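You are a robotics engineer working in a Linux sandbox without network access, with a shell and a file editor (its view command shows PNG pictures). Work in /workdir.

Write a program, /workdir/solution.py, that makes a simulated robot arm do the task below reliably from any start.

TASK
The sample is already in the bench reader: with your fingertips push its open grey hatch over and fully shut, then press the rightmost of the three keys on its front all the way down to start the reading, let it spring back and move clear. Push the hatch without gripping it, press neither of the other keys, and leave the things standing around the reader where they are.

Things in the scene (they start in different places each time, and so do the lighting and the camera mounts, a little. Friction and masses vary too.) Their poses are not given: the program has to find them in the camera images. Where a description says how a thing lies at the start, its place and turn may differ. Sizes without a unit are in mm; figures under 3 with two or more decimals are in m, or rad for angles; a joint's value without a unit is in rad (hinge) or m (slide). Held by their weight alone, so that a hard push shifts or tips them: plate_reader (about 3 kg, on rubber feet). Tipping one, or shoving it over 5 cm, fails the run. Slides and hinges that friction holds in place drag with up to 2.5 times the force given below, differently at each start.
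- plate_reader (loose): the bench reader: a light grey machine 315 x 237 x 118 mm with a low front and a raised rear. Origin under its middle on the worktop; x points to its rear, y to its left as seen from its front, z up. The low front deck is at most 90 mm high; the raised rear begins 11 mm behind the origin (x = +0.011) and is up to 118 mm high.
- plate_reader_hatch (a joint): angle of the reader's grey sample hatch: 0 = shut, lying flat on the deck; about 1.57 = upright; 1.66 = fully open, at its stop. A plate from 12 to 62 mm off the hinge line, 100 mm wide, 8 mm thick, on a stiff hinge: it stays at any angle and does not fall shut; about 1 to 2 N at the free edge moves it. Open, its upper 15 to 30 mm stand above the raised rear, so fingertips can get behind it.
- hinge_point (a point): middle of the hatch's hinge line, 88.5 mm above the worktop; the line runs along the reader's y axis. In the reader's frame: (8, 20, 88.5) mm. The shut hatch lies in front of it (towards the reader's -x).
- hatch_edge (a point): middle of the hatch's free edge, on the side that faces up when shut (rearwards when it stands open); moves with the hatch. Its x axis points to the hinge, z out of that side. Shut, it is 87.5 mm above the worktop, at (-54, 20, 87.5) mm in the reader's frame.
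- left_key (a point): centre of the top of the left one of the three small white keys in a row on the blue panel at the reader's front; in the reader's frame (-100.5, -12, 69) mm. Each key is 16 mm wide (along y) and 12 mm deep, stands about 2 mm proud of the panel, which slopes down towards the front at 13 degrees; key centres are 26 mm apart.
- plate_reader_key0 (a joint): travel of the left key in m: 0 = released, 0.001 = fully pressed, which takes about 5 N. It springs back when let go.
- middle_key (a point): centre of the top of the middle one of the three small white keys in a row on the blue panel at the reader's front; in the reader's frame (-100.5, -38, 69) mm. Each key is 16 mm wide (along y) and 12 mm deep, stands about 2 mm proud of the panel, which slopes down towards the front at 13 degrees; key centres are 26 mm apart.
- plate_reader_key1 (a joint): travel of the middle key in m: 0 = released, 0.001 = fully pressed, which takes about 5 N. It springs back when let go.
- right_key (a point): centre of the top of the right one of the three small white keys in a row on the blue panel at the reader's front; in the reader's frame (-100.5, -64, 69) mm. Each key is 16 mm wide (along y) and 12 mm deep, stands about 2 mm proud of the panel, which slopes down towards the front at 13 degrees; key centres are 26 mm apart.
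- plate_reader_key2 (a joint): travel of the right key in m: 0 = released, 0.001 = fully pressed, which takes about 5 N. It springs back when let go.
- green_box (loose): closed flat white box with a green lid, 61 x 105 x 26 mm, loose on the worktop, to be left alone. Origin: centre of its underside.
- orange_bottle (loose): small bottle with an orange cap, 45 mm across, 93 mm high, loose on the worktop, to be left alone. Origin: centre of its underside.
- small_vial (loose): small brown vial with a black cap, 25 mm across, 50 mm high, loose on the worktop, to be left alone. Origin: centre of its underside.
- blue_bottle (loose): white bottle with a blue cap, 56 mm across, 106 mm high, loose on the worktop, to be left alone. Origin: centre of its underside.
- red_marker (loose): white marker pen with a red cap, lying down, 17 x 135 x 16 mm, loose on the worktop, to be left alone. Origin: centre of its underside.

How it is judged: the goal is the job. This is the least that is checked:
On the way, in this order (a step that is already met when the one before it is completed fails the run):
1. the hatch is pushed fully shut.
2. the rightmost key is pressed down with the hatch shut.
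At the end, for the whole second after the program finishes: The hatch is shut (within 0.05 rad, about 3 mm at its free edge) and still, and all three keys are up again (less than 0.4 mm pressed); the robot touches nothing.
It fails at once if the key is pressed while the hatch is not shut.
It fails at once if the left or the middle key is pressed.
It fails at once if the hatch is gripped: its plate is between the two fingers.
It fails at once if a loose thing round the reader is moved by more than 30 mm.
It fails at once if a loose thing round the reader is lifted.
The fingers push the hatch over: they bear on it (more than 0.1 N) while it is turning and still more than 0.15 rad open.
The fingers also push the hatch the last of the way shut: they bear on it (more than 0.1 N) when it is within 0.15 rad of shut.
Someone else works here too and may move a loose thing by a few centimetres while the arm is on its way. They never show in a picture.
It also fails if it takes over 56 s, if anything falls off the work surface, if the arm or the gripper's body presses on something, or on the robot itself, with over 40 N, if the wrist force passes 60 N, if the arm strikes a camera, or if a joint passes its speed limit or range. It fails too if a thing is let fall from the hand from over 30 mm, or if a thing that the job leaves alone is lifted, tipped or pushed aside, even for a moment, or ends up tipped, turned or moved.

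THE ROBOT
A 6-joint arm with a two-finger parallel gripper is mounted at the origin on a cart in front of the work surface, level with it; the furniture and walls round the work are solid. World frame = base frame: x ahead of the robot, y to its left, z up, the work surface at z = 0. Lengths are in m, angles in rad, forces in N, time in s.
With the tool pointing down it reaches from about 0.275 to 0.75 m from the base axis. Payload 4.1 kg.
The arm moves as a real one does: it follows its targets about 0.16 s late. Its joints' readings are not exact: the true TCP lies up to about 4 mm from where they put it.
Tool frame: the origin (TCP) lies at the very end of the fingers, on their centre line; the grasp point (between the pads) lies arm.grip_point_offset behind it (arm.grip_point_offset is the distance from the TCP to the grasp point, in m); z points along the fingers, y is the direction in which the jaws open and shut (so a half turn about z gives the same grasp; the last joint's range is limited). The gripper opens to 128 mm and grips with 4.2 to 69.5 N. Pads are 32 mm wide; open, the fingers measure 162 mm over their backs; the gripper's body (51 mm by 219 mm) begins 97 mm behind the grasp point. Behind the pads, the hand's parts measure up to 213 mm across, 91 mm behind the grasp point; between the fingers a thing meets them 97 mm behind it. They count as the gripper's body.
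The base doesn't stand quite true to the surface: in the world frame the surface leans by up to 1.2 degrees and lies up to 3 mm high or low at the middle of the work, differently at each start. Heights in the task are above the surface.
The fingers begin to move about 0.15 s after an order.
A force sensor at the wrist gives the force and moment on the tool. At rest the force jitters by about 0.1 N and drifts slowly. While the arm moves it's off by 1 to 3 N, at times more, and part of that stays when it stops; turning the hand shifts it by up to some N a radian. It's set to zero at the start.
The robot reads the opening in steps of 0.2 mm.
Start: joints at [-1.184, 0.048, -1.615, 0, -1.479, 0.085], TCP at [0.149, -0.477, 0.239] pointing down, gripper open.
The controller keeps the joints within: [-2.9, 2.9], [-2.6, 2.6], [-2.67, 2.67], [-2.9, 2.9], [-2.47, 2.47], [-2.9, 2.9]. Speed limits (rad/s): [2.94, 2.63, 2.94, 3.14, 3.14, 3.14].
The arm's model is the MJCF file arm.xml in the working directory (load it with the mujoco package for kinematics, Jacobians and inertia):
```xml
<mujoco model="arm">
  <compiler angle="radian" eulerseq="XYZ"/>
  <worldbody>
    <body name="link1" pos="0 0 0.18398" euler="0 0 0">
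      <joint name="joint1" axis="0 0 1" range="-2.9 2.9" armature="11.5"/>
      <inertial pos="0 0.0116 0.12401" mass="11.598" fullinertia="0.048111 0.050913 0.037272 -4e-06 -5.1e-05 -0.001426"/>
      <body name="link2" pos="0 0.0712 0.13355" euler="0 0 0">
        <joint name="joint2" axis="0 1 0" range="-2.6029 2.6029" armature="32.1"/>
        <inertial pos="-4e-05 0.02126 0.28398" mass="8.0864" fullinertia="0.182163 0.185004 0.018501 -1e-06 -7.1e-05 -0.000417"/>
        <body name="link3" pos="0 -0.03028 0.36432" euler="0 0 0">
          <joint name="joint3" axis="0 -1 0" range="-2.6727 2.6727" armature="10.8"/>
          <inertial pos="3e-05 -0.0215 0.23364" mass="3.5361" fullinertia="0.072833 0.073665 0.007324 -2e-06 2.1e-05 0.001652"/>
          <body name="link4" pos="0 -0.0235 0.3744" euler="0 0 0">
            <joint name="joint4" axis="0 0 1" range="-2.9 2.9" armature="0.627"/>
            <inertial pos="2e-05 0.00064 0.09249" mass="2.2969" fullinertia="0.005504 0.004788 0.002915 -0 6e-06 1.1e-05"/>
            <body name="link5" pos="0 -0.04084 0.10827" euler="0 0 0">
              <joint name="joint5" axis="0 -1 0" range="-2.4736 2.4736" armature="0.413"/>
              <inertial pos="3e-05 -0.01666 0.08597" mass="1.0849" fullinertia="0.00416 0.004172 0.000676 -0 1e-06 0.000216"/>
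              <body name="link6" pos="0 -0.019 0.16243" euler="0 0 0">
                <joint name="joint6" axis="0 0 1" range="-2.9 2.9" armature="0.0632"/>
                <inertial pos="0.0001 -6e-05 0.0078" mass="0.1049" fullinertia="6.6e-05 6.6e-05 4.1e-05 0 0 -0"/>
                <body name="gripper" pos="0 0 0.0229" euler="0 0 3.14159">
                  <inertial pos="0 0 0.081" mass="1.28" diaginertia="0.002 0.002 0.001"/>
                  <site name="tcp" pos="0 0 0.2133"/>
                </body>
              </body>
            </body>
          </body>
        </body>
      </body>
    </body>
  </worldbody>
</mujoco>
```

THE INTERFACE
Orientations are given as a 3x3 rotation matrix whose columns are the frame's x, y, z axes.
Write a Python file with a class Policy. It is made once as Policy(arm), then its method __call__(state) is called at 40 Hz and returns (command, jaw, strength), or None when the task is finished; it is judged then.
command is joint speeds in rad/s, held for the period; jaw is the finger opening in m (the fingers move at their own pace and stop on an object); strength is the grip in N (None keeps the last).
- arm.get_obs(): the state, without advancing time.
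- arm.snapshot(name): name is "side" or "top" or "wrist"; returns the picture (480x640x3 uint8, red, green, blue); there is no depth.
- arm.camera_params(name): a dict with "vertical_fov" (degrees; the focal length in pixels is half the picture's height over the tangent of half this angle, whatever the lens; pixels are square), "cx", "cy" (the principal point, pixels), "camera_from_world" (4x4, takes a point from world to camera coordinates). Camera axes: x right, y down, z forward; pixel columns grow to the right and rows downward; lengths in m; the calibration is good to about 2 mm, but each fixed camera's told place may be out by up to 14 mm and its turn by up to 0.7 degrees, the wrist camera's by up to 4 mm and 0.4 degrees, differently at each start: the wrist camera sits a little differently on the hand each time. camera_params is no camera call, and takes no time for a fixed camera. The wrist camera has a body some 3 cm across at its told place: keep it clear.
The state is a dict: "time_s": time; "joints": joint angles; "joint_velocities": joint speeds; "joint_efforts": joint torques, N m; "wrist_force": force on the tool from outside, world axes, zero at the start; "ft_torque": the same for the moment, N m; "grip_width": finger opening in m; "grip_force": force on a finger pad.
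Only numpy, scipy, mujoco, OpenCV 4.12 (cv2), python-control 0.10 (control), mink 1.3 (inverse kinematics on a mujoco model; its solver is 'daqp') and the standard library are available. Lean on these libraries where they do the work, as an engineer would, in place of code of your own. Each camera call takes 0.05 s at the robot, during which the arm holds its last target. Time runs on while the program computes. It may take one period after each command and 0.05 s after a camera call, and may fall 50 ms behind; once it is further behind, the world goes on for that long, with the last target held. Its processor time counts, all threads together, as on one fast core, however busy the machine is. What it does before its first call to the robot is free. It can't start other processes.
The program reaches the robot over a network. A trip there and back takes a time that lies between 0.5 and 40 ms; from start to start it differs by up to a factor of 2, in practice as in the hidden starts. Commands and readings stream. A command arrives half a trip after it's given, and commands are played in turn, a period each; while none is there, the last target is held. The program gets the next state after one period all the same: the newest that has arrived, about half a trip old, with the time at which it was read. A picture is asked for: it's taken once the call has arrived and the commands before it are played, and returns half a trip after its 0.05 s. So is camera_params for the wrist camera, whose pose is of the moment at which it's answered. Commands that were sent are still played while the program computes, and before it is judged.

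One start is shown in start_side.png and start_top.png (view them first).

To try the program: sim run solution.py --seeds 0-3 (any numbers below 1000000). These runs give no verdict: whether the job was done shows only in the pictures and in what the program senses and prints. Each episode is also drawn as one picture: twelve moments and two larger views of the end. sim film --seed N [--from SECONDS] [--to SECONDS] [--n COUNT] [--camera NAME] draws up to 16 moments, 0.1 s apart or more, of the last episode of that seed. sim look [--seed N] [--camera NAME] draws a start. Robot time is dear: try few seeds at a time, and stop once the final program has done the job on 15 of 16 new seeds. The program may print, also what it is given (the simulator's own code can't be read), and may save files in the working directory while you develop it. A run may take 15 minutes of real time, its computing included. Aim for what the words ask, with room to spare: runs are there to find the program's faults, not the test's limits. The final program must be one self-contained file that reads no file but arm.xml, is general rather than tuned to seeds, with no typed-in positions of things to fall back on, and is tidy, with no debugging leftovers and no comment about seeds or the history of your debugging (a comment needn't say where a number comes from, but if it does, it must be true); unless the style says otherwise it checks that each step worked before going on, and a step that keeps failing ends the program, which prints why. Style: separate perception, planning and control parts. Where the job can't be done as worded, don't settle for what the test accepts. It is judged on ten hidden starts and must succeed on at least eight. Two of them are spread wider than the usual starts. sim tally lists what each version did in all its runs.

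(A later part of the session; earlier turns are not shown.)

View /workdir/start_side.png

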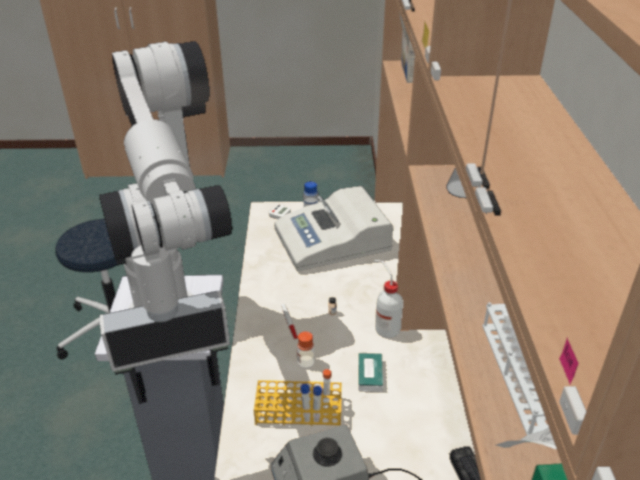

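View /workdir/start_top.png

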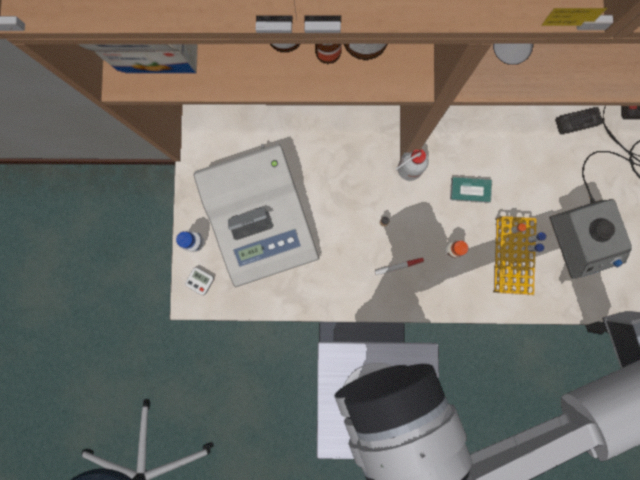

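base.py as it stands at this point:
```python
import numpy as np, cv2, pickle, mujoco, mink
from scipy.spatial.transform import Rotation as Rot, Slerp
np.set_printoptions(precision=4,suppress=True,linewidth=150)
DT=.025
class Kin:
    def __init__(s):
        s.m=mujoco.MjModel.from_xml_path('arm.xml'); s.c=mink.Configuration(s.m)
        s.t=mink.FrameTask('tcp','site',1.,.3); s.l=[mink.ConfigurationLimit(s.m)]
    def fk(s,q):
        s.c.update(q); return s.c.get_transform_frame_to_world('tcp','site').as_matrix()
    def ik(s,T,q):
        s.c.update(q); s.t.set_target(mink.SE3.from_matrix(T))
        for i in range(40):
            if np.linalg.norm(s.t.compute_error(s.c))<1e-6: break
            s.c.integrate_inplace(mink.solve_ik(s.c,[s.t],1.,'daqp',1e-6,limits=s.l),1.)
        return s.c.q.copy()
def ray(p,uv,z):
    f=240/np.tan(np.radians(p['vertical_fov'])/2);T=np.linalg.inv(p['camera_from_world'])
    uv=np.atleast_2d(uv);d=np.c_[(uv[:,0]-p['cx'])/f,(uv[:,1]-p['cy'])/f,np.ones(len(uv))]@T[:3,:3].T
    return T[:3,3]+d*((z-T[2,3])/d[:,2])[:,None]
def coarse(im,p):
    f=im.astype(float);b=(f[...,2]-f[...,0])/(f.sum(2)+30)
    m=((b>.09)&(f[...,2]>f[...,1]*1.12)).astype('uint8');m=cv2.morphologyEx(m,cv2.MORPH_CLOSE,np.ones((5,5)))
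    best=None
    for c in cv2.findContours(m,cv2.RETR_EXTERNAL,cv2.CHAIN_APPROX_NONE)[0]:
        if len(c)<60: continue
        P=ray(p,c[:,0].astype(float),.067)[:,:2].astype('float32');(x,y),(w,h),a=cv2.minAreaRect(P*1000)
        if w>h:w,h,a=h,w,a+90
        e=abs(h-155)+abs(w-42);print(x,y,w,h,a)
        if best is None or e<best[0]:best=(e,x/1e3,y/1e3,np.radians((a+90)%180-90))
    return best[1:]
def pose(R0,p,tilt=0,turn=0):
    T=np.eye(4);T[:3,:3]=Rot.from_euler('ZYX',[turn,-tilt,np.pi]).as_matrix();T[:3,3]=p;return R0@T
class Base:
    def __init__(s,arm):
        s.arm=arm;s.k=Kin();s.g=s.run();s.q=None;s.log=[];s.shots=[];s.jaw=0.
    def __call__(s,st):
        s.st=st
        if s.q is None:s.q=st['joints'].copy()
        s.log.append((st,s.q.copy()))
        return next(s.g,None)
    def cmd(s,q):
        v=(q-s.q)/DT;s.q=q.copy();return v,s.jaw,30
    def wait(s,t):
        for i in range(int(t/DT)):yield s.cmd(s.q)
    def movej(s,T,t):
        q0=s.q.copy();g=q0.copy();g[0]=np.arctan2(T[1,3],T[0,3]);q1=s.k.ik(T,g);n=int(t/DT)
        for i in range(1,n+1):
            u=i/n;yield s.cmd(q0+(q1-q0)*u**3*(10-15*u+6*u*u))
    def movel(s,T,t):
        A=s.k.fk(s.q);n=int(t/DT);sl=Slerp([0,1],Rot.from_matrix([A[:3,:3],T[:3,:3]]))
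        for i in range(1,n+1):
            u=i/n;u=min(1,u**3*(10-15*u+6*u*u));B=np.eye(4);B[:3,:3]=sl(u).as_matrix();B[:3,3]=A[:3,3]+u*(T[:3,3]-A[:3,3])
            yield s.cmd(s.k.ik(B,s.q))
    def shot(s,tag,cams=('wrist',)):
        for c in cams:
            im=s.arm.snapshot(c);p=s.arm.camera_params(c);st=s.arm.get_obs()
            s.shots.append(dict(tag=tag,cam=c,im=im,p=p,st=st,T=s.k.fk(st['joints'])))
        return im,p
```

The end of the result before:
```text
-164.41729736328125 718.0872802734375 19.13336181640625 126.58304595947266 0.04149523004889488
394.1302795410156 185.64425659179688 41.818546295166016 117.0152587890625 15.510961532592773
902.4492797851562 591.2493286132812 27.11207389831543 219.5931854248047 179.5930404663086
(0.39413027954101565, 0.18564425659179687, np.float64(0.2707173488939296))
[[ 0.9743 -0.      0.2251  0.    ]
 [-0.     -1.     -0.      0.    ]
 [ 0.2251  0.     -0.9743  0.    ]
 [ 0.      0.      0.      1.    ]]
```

```bash
cd /workdir; python - <<'E'
from base import *
o=[]
for i in range(1,13):
    im=cv2.imread(f'pics/look_{i}.png')[...,::-1][170:300,190:370]
    f=cv2.GaussianBlur(im.astype('float32'),(0,0),.7);b=(f[...,2]-f[...,0])/(f.sum(2)+30)
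    v=np.dstack([np.clip(b*1500+50,0,255)]*3).astype('uint8');v[...,2]=np.where((b>.05)&(f[...,2]>f[...,1]*1.05),255,v[...,2])
    o.append(np.hstack([im[...,::-1],v]))
cv2.imwrite('m.png',cv2.resize(np.vstack([np.hstack(o[i:i+3]) for i in range(0,12,3)]),None,fx=1.7,fy=1.7))
E
```

View /workdir/m.png

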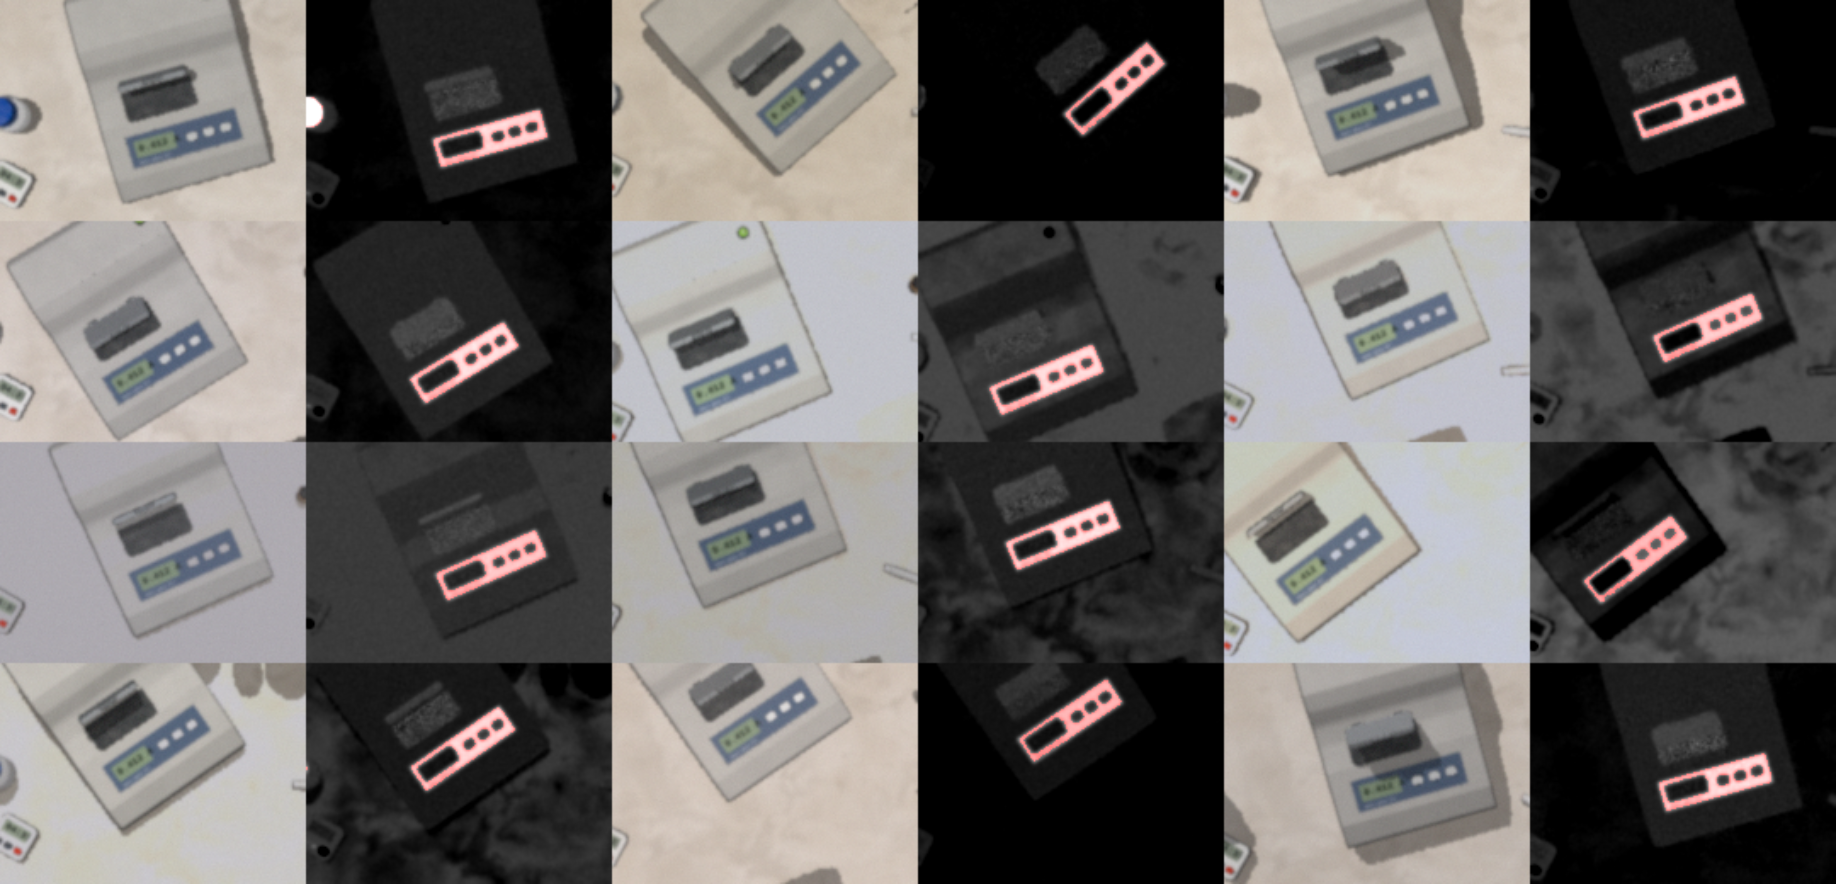

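```bash
cd /workdir; sed -i 's/(b>.09)&(f\[...,2\]>f\[...,1\]\*1.12)/(b>.05)\&(f[...,2]>f[...,1]*1.05)/' base.py p1.py; sim run p1.py --seeds 0; cat > mont.py <<'E'
import sys;from base import *
R,S,L=pickle.load(open(sys.argv[1],'rb'))
I=[s['im'][...,::-1] for s in S if s['cam']==sys.argv[2]]
while len(I)%3:I.append(I[0]*0)
cv2.imwrite(sys.argv[3],np.vstack([np.hstack(I[i:i+3]) for i in range(0,len(I),3)]))
for s in S:
    if s['cam']==sys.argv[2]=='wrist':print(s['tag'],(np.linalg.inv(s['T'])@np.linalg.inv(s['p']['camera_from_world']))[:3,3],s['st']['wrist_force'])
E
python mont.py d/e_*.pkl wrist m.png;python mont.py d/e_*.pkl side m2.png
```

View /workdir/m.png

View /workdir/m2.png

```text
seed 0: ran (24.08 s, 0.07 s of it while the program computed)
  peaks (forces smoothed over 0.04 s; joint_speed as a share of its limit): {'wrist_N': 13.2, 'joint_speed': 0.51}
  printed:
    -164.41661071777344 718.089599609375 19.134763717651367 131.54710388183594 0.0414939746260643
    61.23495101928711 -9.550888061523438 66.91667938232422 238.42608642578125 18.852502822875977
    158.01048278808594 -619.37744140625 49.725341796875 98.27874755859375 87.0825424194336
    387.998779296875 208.1385955810547 45.57380676269531 167.14913940429688 15.46704387664795
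    902.4500732421875 591.2667236328125 27.113618850708008 219.7548828125 179.59305572509766
    [[ 0.9638 -0.2667  0.      0.4835]
     [ 0.2667  0.9638  0.      0.2398]
     [ 0.      0.      1.      0.    ]
     [ 0.      0.      0.      1.    ]]
seed 0 drawn, picture: /workdir/pics/film_2_0.png
1 run
start [ 0.0789  0.0057 -0.1934] [-0.0302  0.0822  0.0312]
hi [ 0.0789  0.0057 -0.1934] [-1.1907 -0.7099 -0.1511]
v0 [ 0.0789  0.0057 -0.1934] [-1.1146 -0.5779 -0.1491]
v1 [ 0.0789  0.0057 -0.1934] [-1.1644 -0.6984 -0.2103]
v2 [ 0.0789  0.0057 -0.1934] [-0.5449 -1.7978 -0.2665]
v3 [ 0.0789  0.0057 -0.1934] [-0.6684 -1.6651  0.1116]
v4 [ 0.0789  0.0057 -0.1934] [-1.3889 -0.6415 -0.0903]
v5 [ 0.0789  0.0056 -0.1934] [-1.0927 -0.3491 -0.1895]
v6 [ 0.0789  0.0057 -0.1934] [-1.3136 -0.4016 -0.1083]
```

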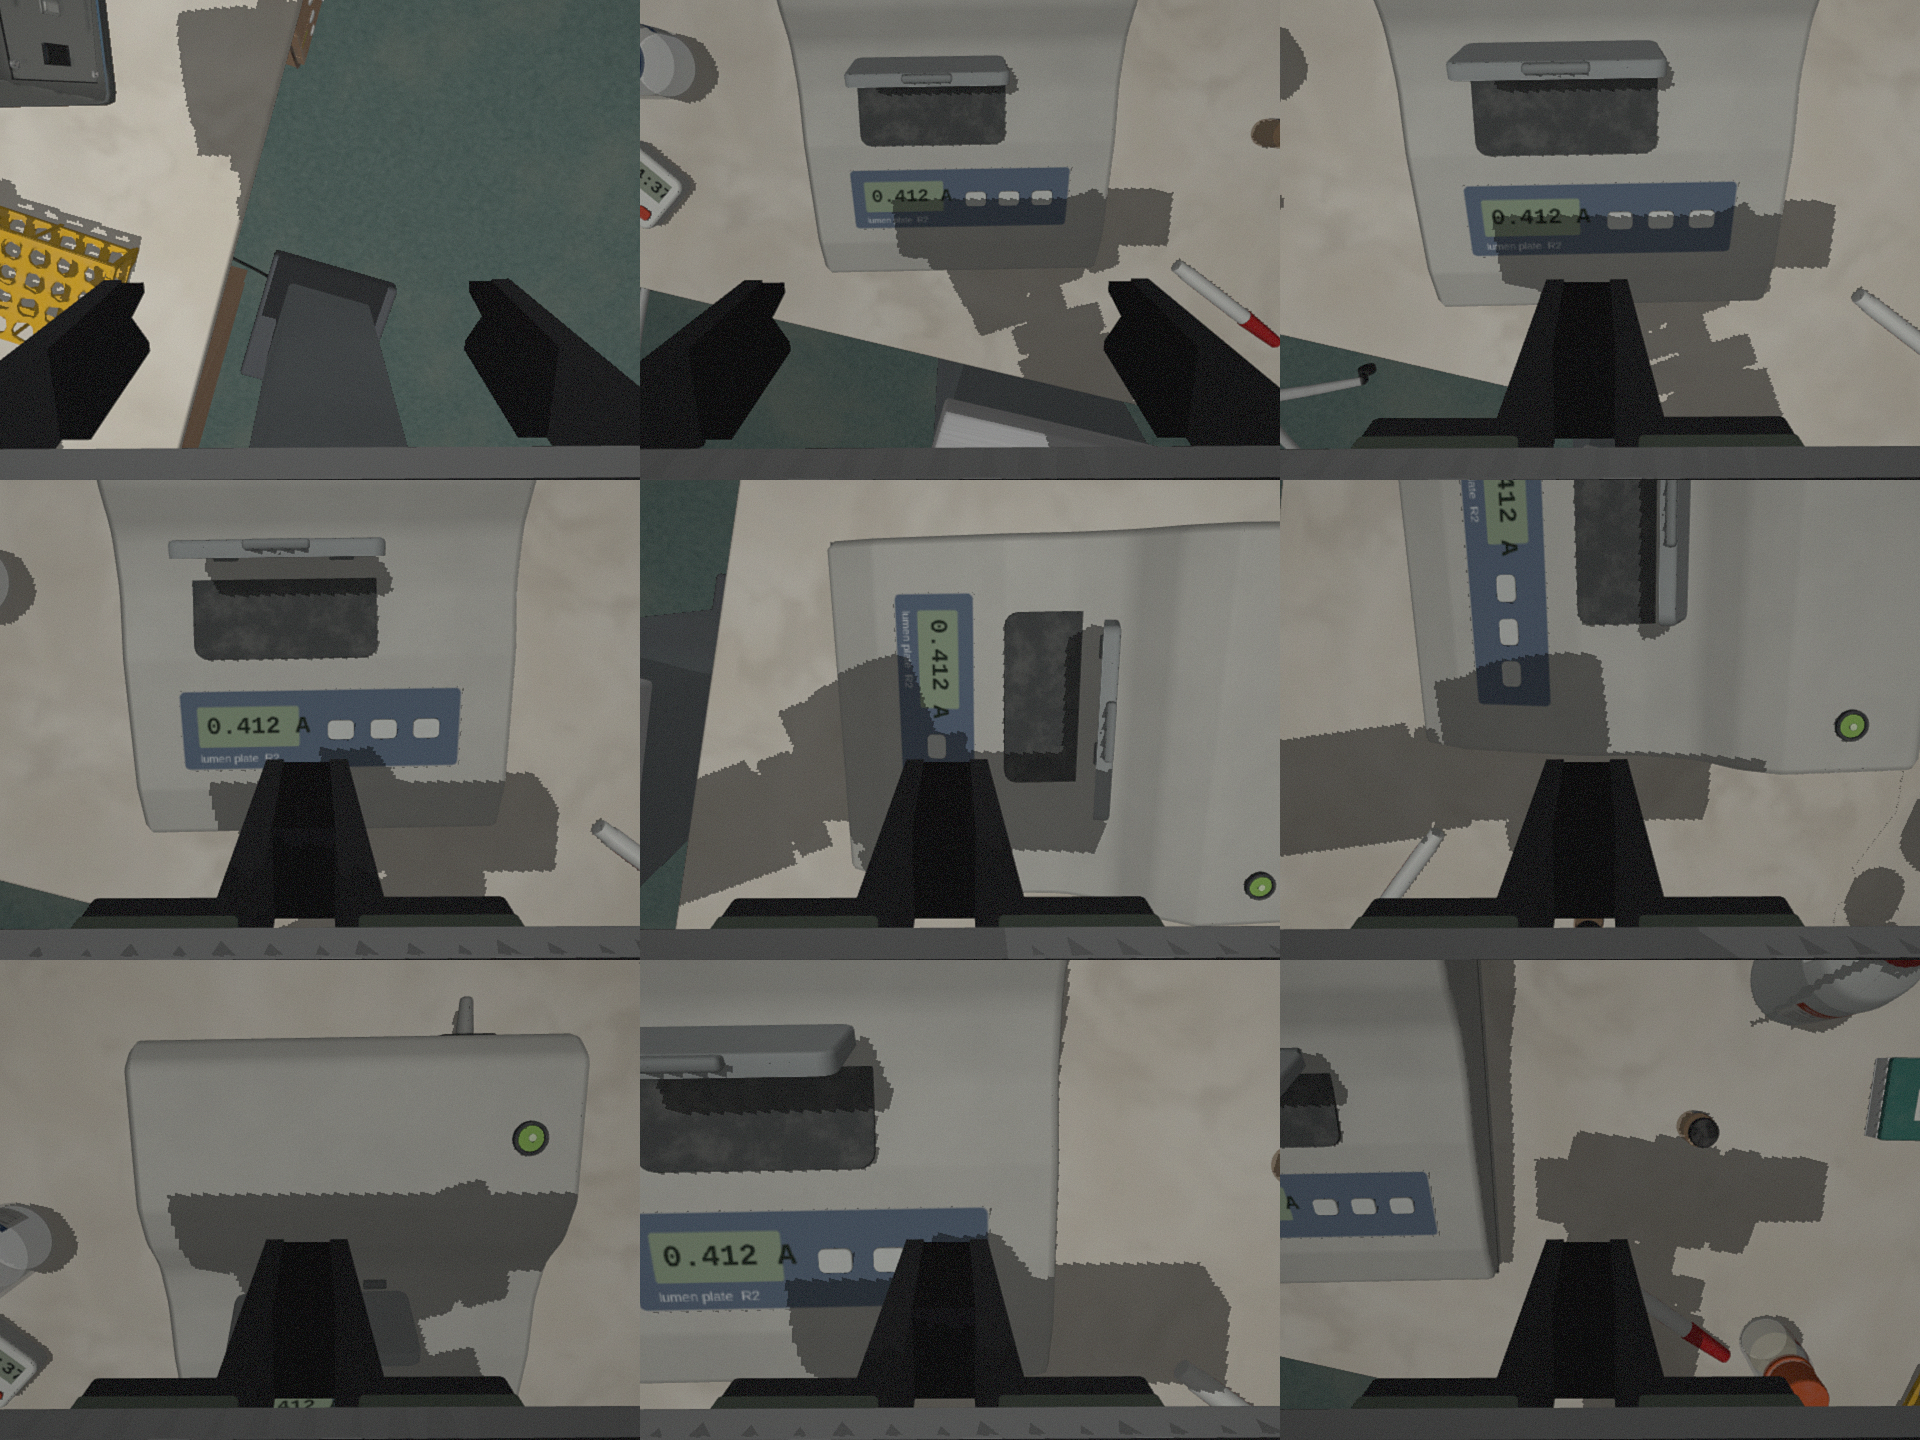

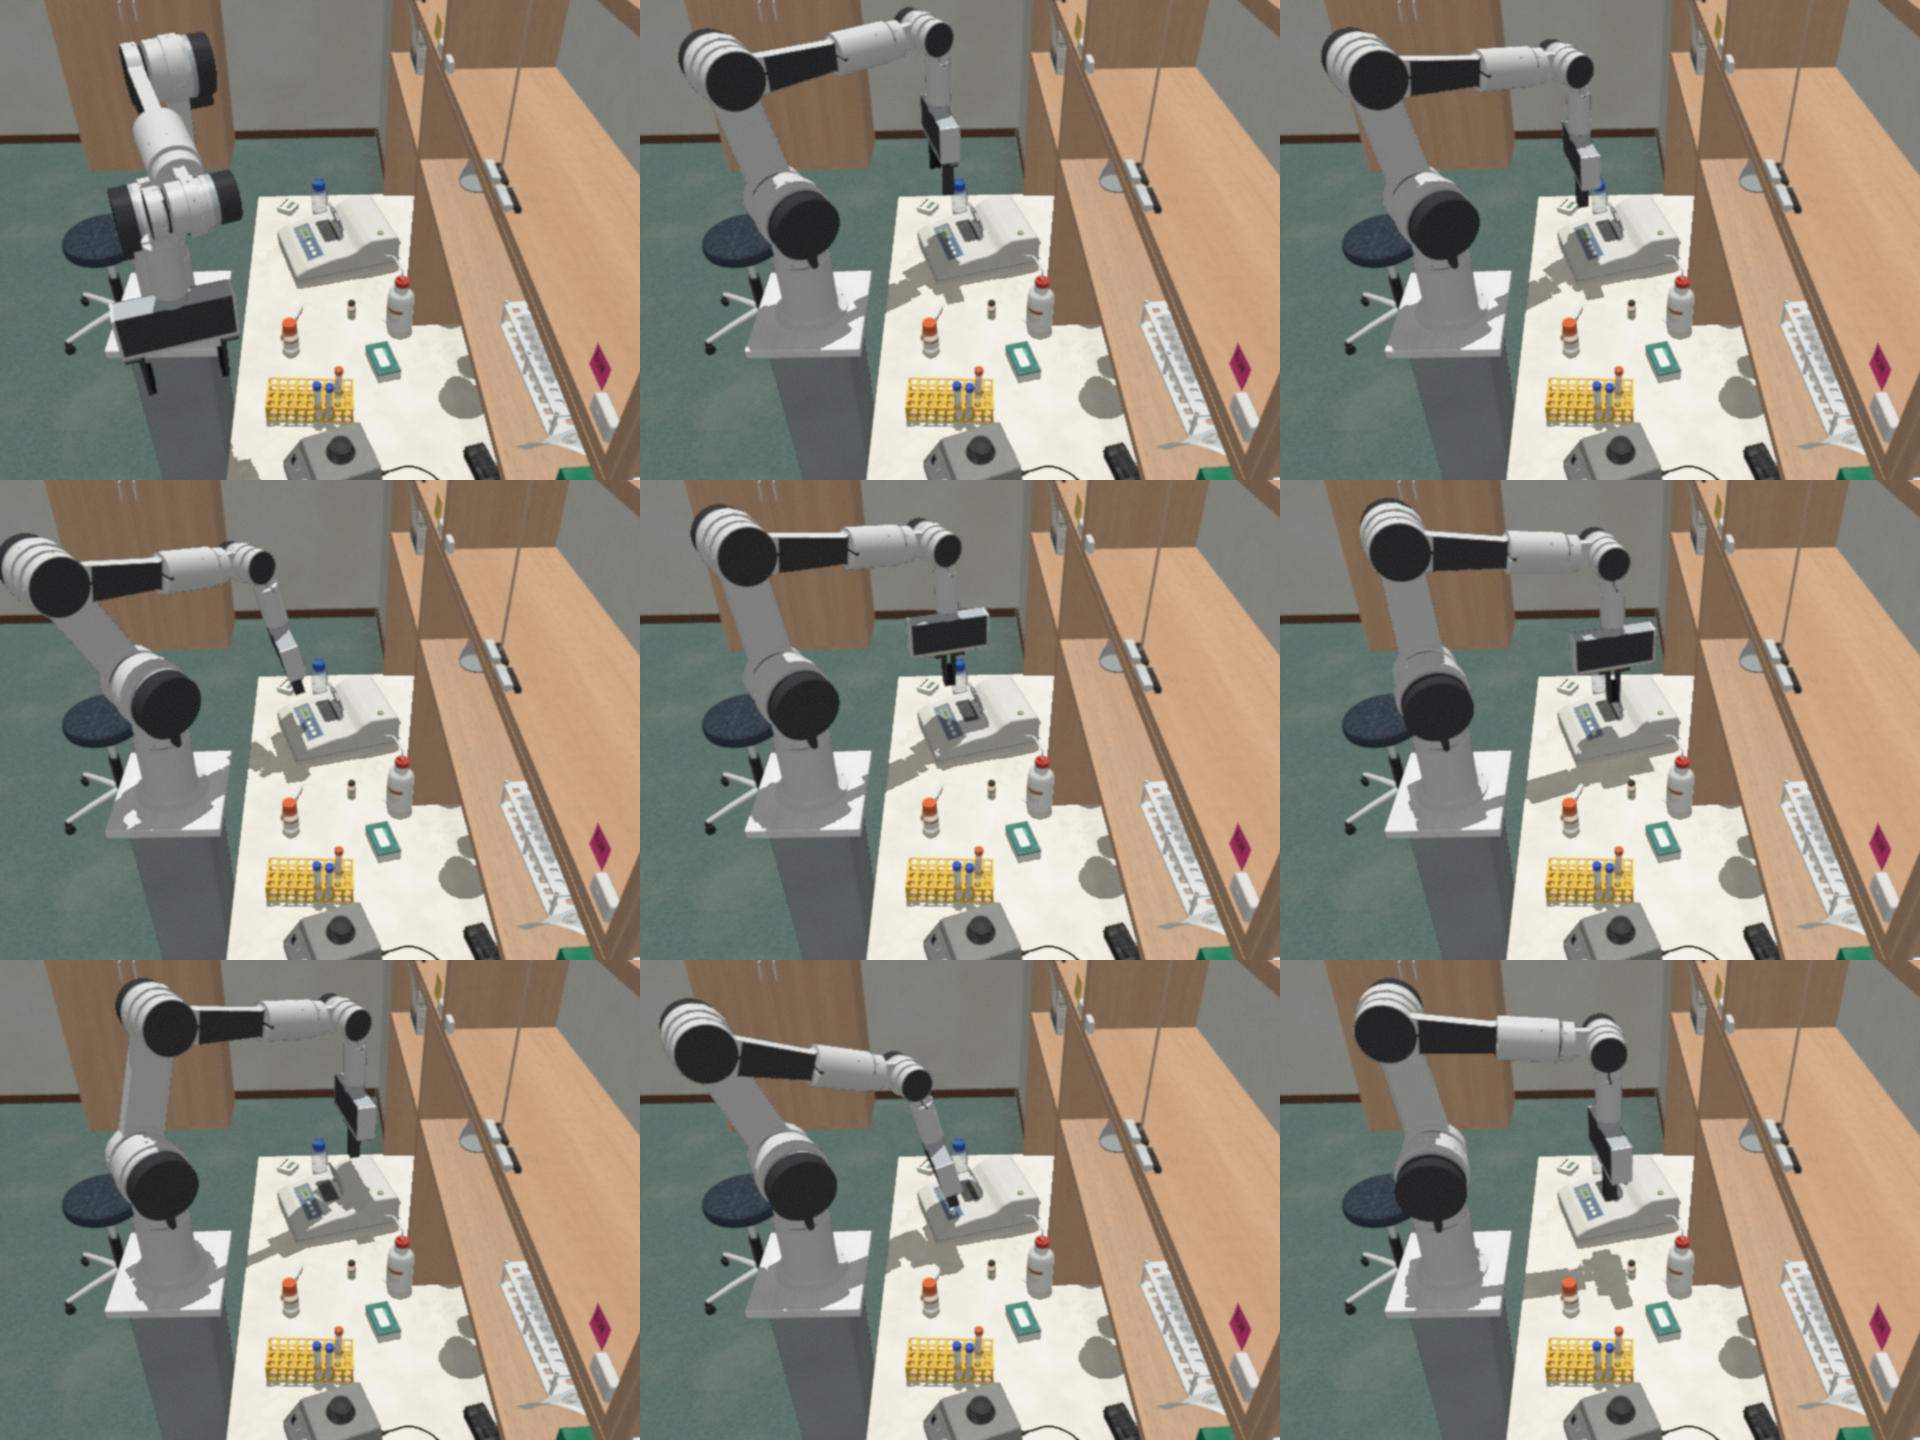

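```bash
cd /workdir; cat > an.py <<'E'
import glob;from base import *
from scipy.optimize import least_squares
R,S,L=pickle.load(open(glob.glob('d/e_*.pkl')[0],'rb'))
F=np.array([l[0]['wrist_force'] for l in L]);t=np.array([l[0]['time_s'] for l in L])
for i in range(0,len(L),40):print(round(t[i],2),np.abs(F[i:i+40]).max(0),(L[i][0]['joints']-L[i][1]))
W={s['tag']:s for s in S if s['cam']=='wrist'}
o=[]
for k,s in W.items():
    f=cv2.GaussianBlur(s['im'].astype('float32'),(0,0),1);b=(f[...,2]-f[...,0])/(f.sum(2)+30)
    v=np.dstack([np.clip(b*1000+50,0,255)]*3).astype('uint8');v[...,2]=np.where((b>.05)&(f[...,2]>f[...,1]*1.05),255,v[...,2]);o.append(v)
cv2.imwrite('m.png',np.vstack([np.hstack(o[1:4]),np.hstack([o[5],o[7],o[8]])]))
a=W['v1']['im'][190:330,160:480];b=W['hi']['im'][260:400,20:180];c=W['hi']['im'][260:400,440:600]
cv2.imwrite('m2.png',cv2.resize((255*(np.vstack([a,np.hstack([b,c])])/255)**.6).astype('uint8')[...,::-1],None,fx=4,fy=4,interpolation=cv2.INTER_NEAREST))
E
python an.py
```

View /workdir/m.png

View /workdir/m2.png

```text
0.0 [2.1492 1.5439 1.169 ] [0. 0. 0. 0. 0. 0.]
1.16 [2.246  1.7421 1.1782] [-0.1176  0.0143  0.0094  0.      0.0066 -0.0168]
2.16 [3.1528 1.6896 1.2123] [-0.1395  0.0164  0.0109  0.0001  0.0082 -0.0207]
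3.16 [1.3855 0.9003 0.4912] [-0.0038  0.0001  0.0014  0.0001  0.0003 -0.0007]
4.32 [1.9898 1.5864 1.1064] [ 0.     -0.0004  0.0085 -0.0001 -0.0076  0.    ]
5.32 [1.6821 1.081  0.8396] [-0.     -0.0033  0.016  -0.0001 -0.0183  0.    ]
6.32 [1.3004 0.8115 0.4956] [ 0.     -0.0005  0.0013 -0.0001  0.      0.    ]
7.42 [1.4655 1.2147 0.5419] [-0.011   0.0319  0.0356  0.0107 -0.0268 -0.0134]
8.43 [1.3723 0.823  0.3875] [-0.0033  0.0069  0.0089  0.0037 -0.0055 -0.0048]
9.53 [2.2231 2.0734 1.3927] [ 0.0064 -0.0049 -0.0044 -0.0068  0.002   0.0327]
10.53 [1.4765 2.6719 0.9201] [ 0.0054 -0.0477 -0.0463 -0.0041  0.0336  0.2077]
11.53 [1.0499 1.8777 0.3919] [-0.0002 -0.0011  0.0003  0.0001  0.0004  0.0005]
12.63 [1.0569 2.2518 0.5441] [ 0.0236 -0.006  -0.0041 -0.0001 -0.0008  0.0231]
13.63 [1.0904 2.0249 0.465 ] [ 0.0121 -0.0058 -0.0044 -0.0001 -0.0001  0.0125]
14.74 [1.7848 2.6986 1.0173] [-0.0005 -0.001   0.0005 -0.0001 -0.     -0.004 ]
15.74 [1.6714 1.6221 0.9461] [-0.0261 -0.0436 -0.0438 -0.0003  0.0022 -0.2394]
16.74 [1.4023 0.8993 0.5063] [-0.0006 -0.0001  0.0005 -0.0003  0.0008 -0.0033]
17.85 [ 7.4179 11.5295 13.3167] [ 0.0038  0.0453  0.0659  0.0045 -0.0345  0.0021]
18.85 [1.9346 1.5194 0.8456] [ 0.0091  0.053   0.062   0.0044 -0.0274  0.0061]
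19.85 [2.1924 0.9266 1.3576] [ 0.0001  0.0003  0.0014 -0.0001  0.      0.    ]
20.96 [1.8744 1.3864 0.7825] [ 0.0471 -0.0314 -0.0582 -0.0096  0.0584  0.0513]
21.96 [1.4077 0.5883 0.257 ] [ 0.0024 -0.0032 -0.0037  0.0007  0.0043  0.0026]
```

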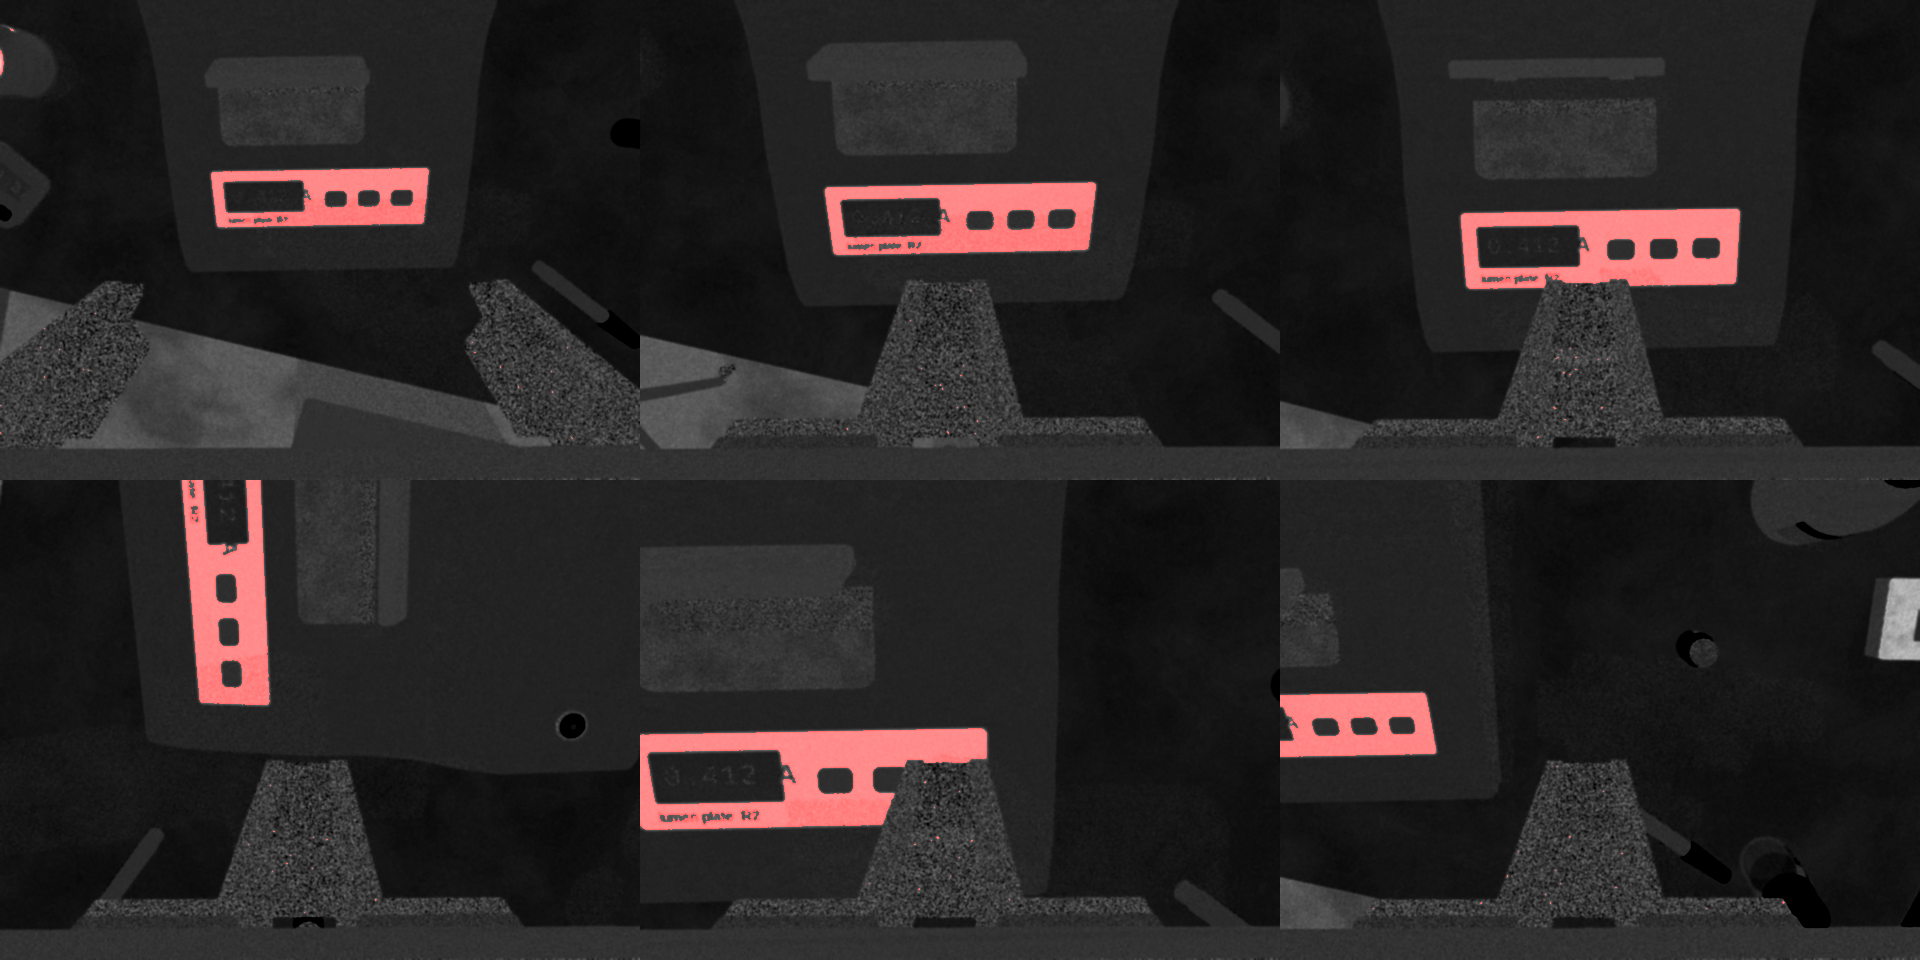

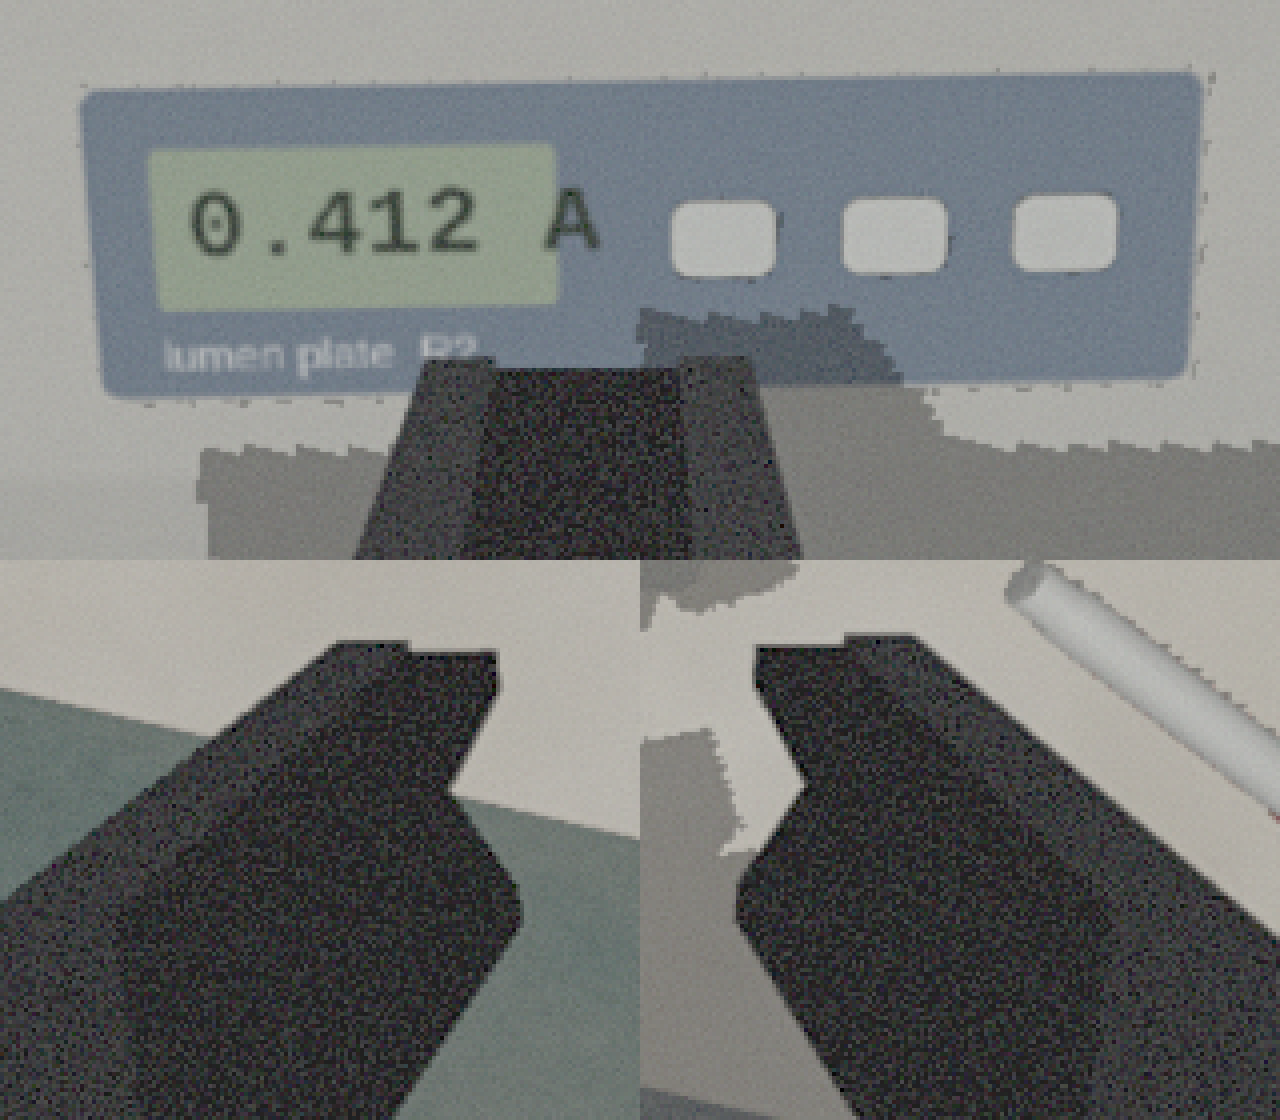

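```bash
cd /workdir; cat > an.py <<'E'
import glob;from base import *
from scipy.optimize import least_squares
R,S,L=pickle.load(open(glob.glob('d/e_*.pkl')[0],'rb'));k=Kin()
for st,q in L:
    if 18.5<st['time_s']<18.95:print(round(st['time_s'],2),(np.linalg.inv(R)@k.fk(st['joints']))[:3,3]*1e3,R[:3,:3].T@st['wrist_force'])
W={s['tag']:s for s in S if s['cam']=='wrist'}
obs=[]
for tag in ('hi','v0','v1','v2','v3','v5','v6'):
    s=W[tag];f=cv2.GaussianBlur(s['im'].astype('float32'),(0,0),.7);b=(f[...,2]-f[...,0])/(f.sum(2)+30)
    m=((b>.07)&(f[...,2]>f[...,1]*1.05)).astype('uint8')
    C,H=cv2.findContours(m,cv2.RETR_CCOMP,cv2.CHAIN_APPROX_NONE)
    for c,h in zip(C,H[0]):
        if cv2.contourArea(c)<150:continue
        P=(ray(s['p'],c[:,0].astype(float),.068)-R[:3,3])@R[:3,:3]*1e3;M=cv2.moments(c)
        uv=np.array([M['m10'],M['m01']])/M['m00'];p=((ray(s['p'],uv,.068)-R[:3,3])@R[:3,:3]*1e3)[0]
        print(tag,h[3]>=0,np.round(np.hstack(cv2.minAreaRect(P[:,:2].astype('float32'))),1),uv,p)
E
python an.py; sim film --seed 0 --from 18.2 --to 19.3 --n 12 --camera side
```

```text
18.52 [-45.3849 -30.5698 145.8377] [-1.2059  2.4754  3.1846]
18.55 [-48.7832 -33.1438 144.2172] [-1.6783  0.8044  1.952 ]
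18.57 [-52.2579 -35.7578 142.4767] [-1.4834  0.1006  0.9285]
18.6 [-55.8129 -38.1562 140.6026] [-2.0411  0.3567 -0.2363]
18.62 [-59.3541 -40.343  138.6688] [-1.5416  0.9207 -0.7817]
18.65 [-62.848  -42.4074 136.7216] [-1.6847  0.1241 -1.0448]
18.68 [-66.2304 -44.4034 134.8279] [-1.0051 -0.3681 -0.246 ]
18.7 [-69.5121 -46.3552 132.9986] [-1.1008 -0.8354 -0.6468]
18.73 [-72.6607 -48.2551 131.2682] [-1.407  -0.15   -0.4589]
18.75 [-75.6811 -50.094  129.6202] [-1.4861 -0.7762  0.3053]
18.77 [-78.5672 -51.8553 128.0658] [-1.2762 -0.5141  0.3762]
18.8 [-81.3191 -53.5352 126.5985] [-1.4362  0.4226  0.0914]
18.82 [-83.9372 -55.1438 125.2116] [-1.3644  1.0103 -0.2722]
18.85 [-86.4254 -56.6802 123.905 ] [-1.5804  0.1612 -0.6344]
18.88 [-88.7898 -58.137  122.6665] [-1.2814  0.342  -0.5297]
18.9 [-91.0371 -59.5254 121.488 ] [-1.1882 -0.2416 -0.4498]
18.93 [-93.1546 -60.8348 120.3785] [-1.0721 -0.5186 -0.2892]
hi False [-112.1   -7.3   44.8  171.8    1. ] [319.6094 195.7417] [-110.6417   -7.19     68.    ]
hi True [-112.9  -46.    19.3   15.4   90. ] [368.3162 198.156 ] [-112.6233  -46.211    68.    ]
hi True [-114.1  -19.3   17.3   21.1    5.7] [334.9636 199.0805] [-113.3551  -19.4978   68.    ]
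hi True [-112.8  -72.6   22.3   18.2   80.9] [401.2836 198.0428] [-112.5493  -72.6154   68.    ]
hi True [-111.8   34.    73.4   29.2   90. ] [265.5123 196.291 ] [-111.0568   36.1138   68.    ]
v0 False [-111.8   -7.3   45.   173.2    1.2] [319.3626 217.4425] [-111.0357   -6.6825   68.    ]
v0 True [-129.6   49.     9.8   39.4    3.1] [235.4887 246.0317] [-130.271    48.6036   68.    ]
v0 True [-113.6  -21.9   16.8   24.6    5.1] [340.2751 220.9048] [-113.3443  -20.2934   68.    ]
v0 True [-112.4  -71.7   21.6   16.2   86.3] [420.7759 219.0422] [-112.128   -72.6155   68.    ]
v0 True [-113.8  -45.5   20.8   18.    90. ] [380.1018 220.4159] [-113.0302  -46.2012   68.    ]
v0 True [-116.    34.2   37.3   73.5    1.2] [253.9193 218.8888] [-111.9776   35.8682   68.    ]
v1 False [-110.8   -7.2   46.9  172.8    1. ] [320.6849 246.8922] [-109.9214   -7.3814   68.    ]
v1 True [-129.6   58.2   19.4    5.6   90. ] [215.248 278.801] [-129.7984   58.3697   68.    ]
v1 True [-129.3   39.4    7.1   16.7    8.1] [244.9976 278.508 ] [-129.6243   39.8168   68.    ]
v1 True [-111.2  -19.7   18.1   13.7   90. ] [340.4275 249.0521] [-111.2734  -19.6676   68.    ]
v1 True [-110.9  -46.2   18.7   14.3   90. ] [383.2573 248.2699] [-110.8005  -46.3183   68.    ]
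v1 True [-110.3  -72.9   18.7   14.3   90. ] [425.5402 247.6205] [-110.4103  -72.6232   68.    ]
v1 True [-109.4   35.    28.    71.5    0.9] [249.3421 246.1289] [-109.4219   37.0169   68.    ]
v2 False [-107.5   18.6   46.9  109.8    1.1] [295.6653 195.9684] [-107.4505   22.5313   68.    ]
v2 True [-107.8  -24.7   19.6   14.7   89.6] [296.2271 266.0542] [-107.649   -24.6899   68.    ]
v2 True [-124.8   18.9   11.1    9.    89.9] [268.6    201.1114] [-124.9352   19.2093   68.    ]
v2 True [-125.8   35.1    7.7   17.7    6.9] [266.376  175.6787] [-125.931    35.6183   68.    ]
v2 True [-126.3   54.2   19.9    6.2   88.6] [265.2787 144.9582] [-126.1049   54.8927   68.    ]
v2 True [-106.1   29.9   70.7   28.6   90. ] [298.1777 179.5531] [-105.7201   33.1125   68.    ]
v3 False [-109.   -28.8   45.7  135.1    0.9] [227.9501 127.2402] [-109.0663  -34.4006   68.    ]
v3 True [-109.2  -75.7   15.7   19.4    0.3] [230.772  193.3662] [-109.1508  -75.8697   68.    ]
v3 True [-109.4  -49.4   18.    14.4   89.9] [228.38   151.4916] [-109.4768  -49.2955   68.    ]
v3 True [-109.9  -22.9   17.9   14.1   89.9] [225.6926 107.9374] [-109.9246  -22.7921   68.    ]
v3 True [-126.7   19.8    6.5   10.1    1.3] [194.1338  33.4796] [-126.6587   20.0484   68.    ]
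v5 False [-111.9   -6.9   46.3  169.8    1.1] [141.8603 295.0245] [-110.1977    8.0538   68.    ]
v5 True [-131.    58.8   20.1    5.8   88.3] [ 37.3547 337.4158] [-130.9526   59.317    68.    ]
v5 True [-130.3   39.9    7.    16.6    8.4] [ 75.717  336.8383] [-130.676    40.5747   68.    ]
v5 True [-129.8   23.8    9.8    5.9   90. ] [109.8508 334.9262] [-129.7432   23.8919   68.    ]
v5 True [-112.6  -17.8   18.5   13.7   90. ] [195.0511 300.208 ] [-112.7432  -17.8397   68.    ]
v5 True [-110.9   37.4   27.    73.2    1. ] [ 77.9776 296.3014] [-110.8089   39.187    68.    ]
v6 False [-114.7  -35.1   44.3  110.7    1.1] [ 78.2511 244.3447] [-114.5567  -38.5798   68.    ]
v6 True [-116.2  -15.3   14.6   20.2    3.7] [ 45.333  246.4661] [-116.0827  -15.3696   68.    ]
v6 True [-115.8  -42.5   20.7   14.5   90. ] [ 83.5439 245.6301] [-115.4896  -42.1703   68.    ]
v6 True [-115.1  -68.7   19.8   14.5   90. ] [121.5841 245.0635] [-115.0921  -68.8105   68.    ]
picture: /workdir/pics/part_0_0.png
```

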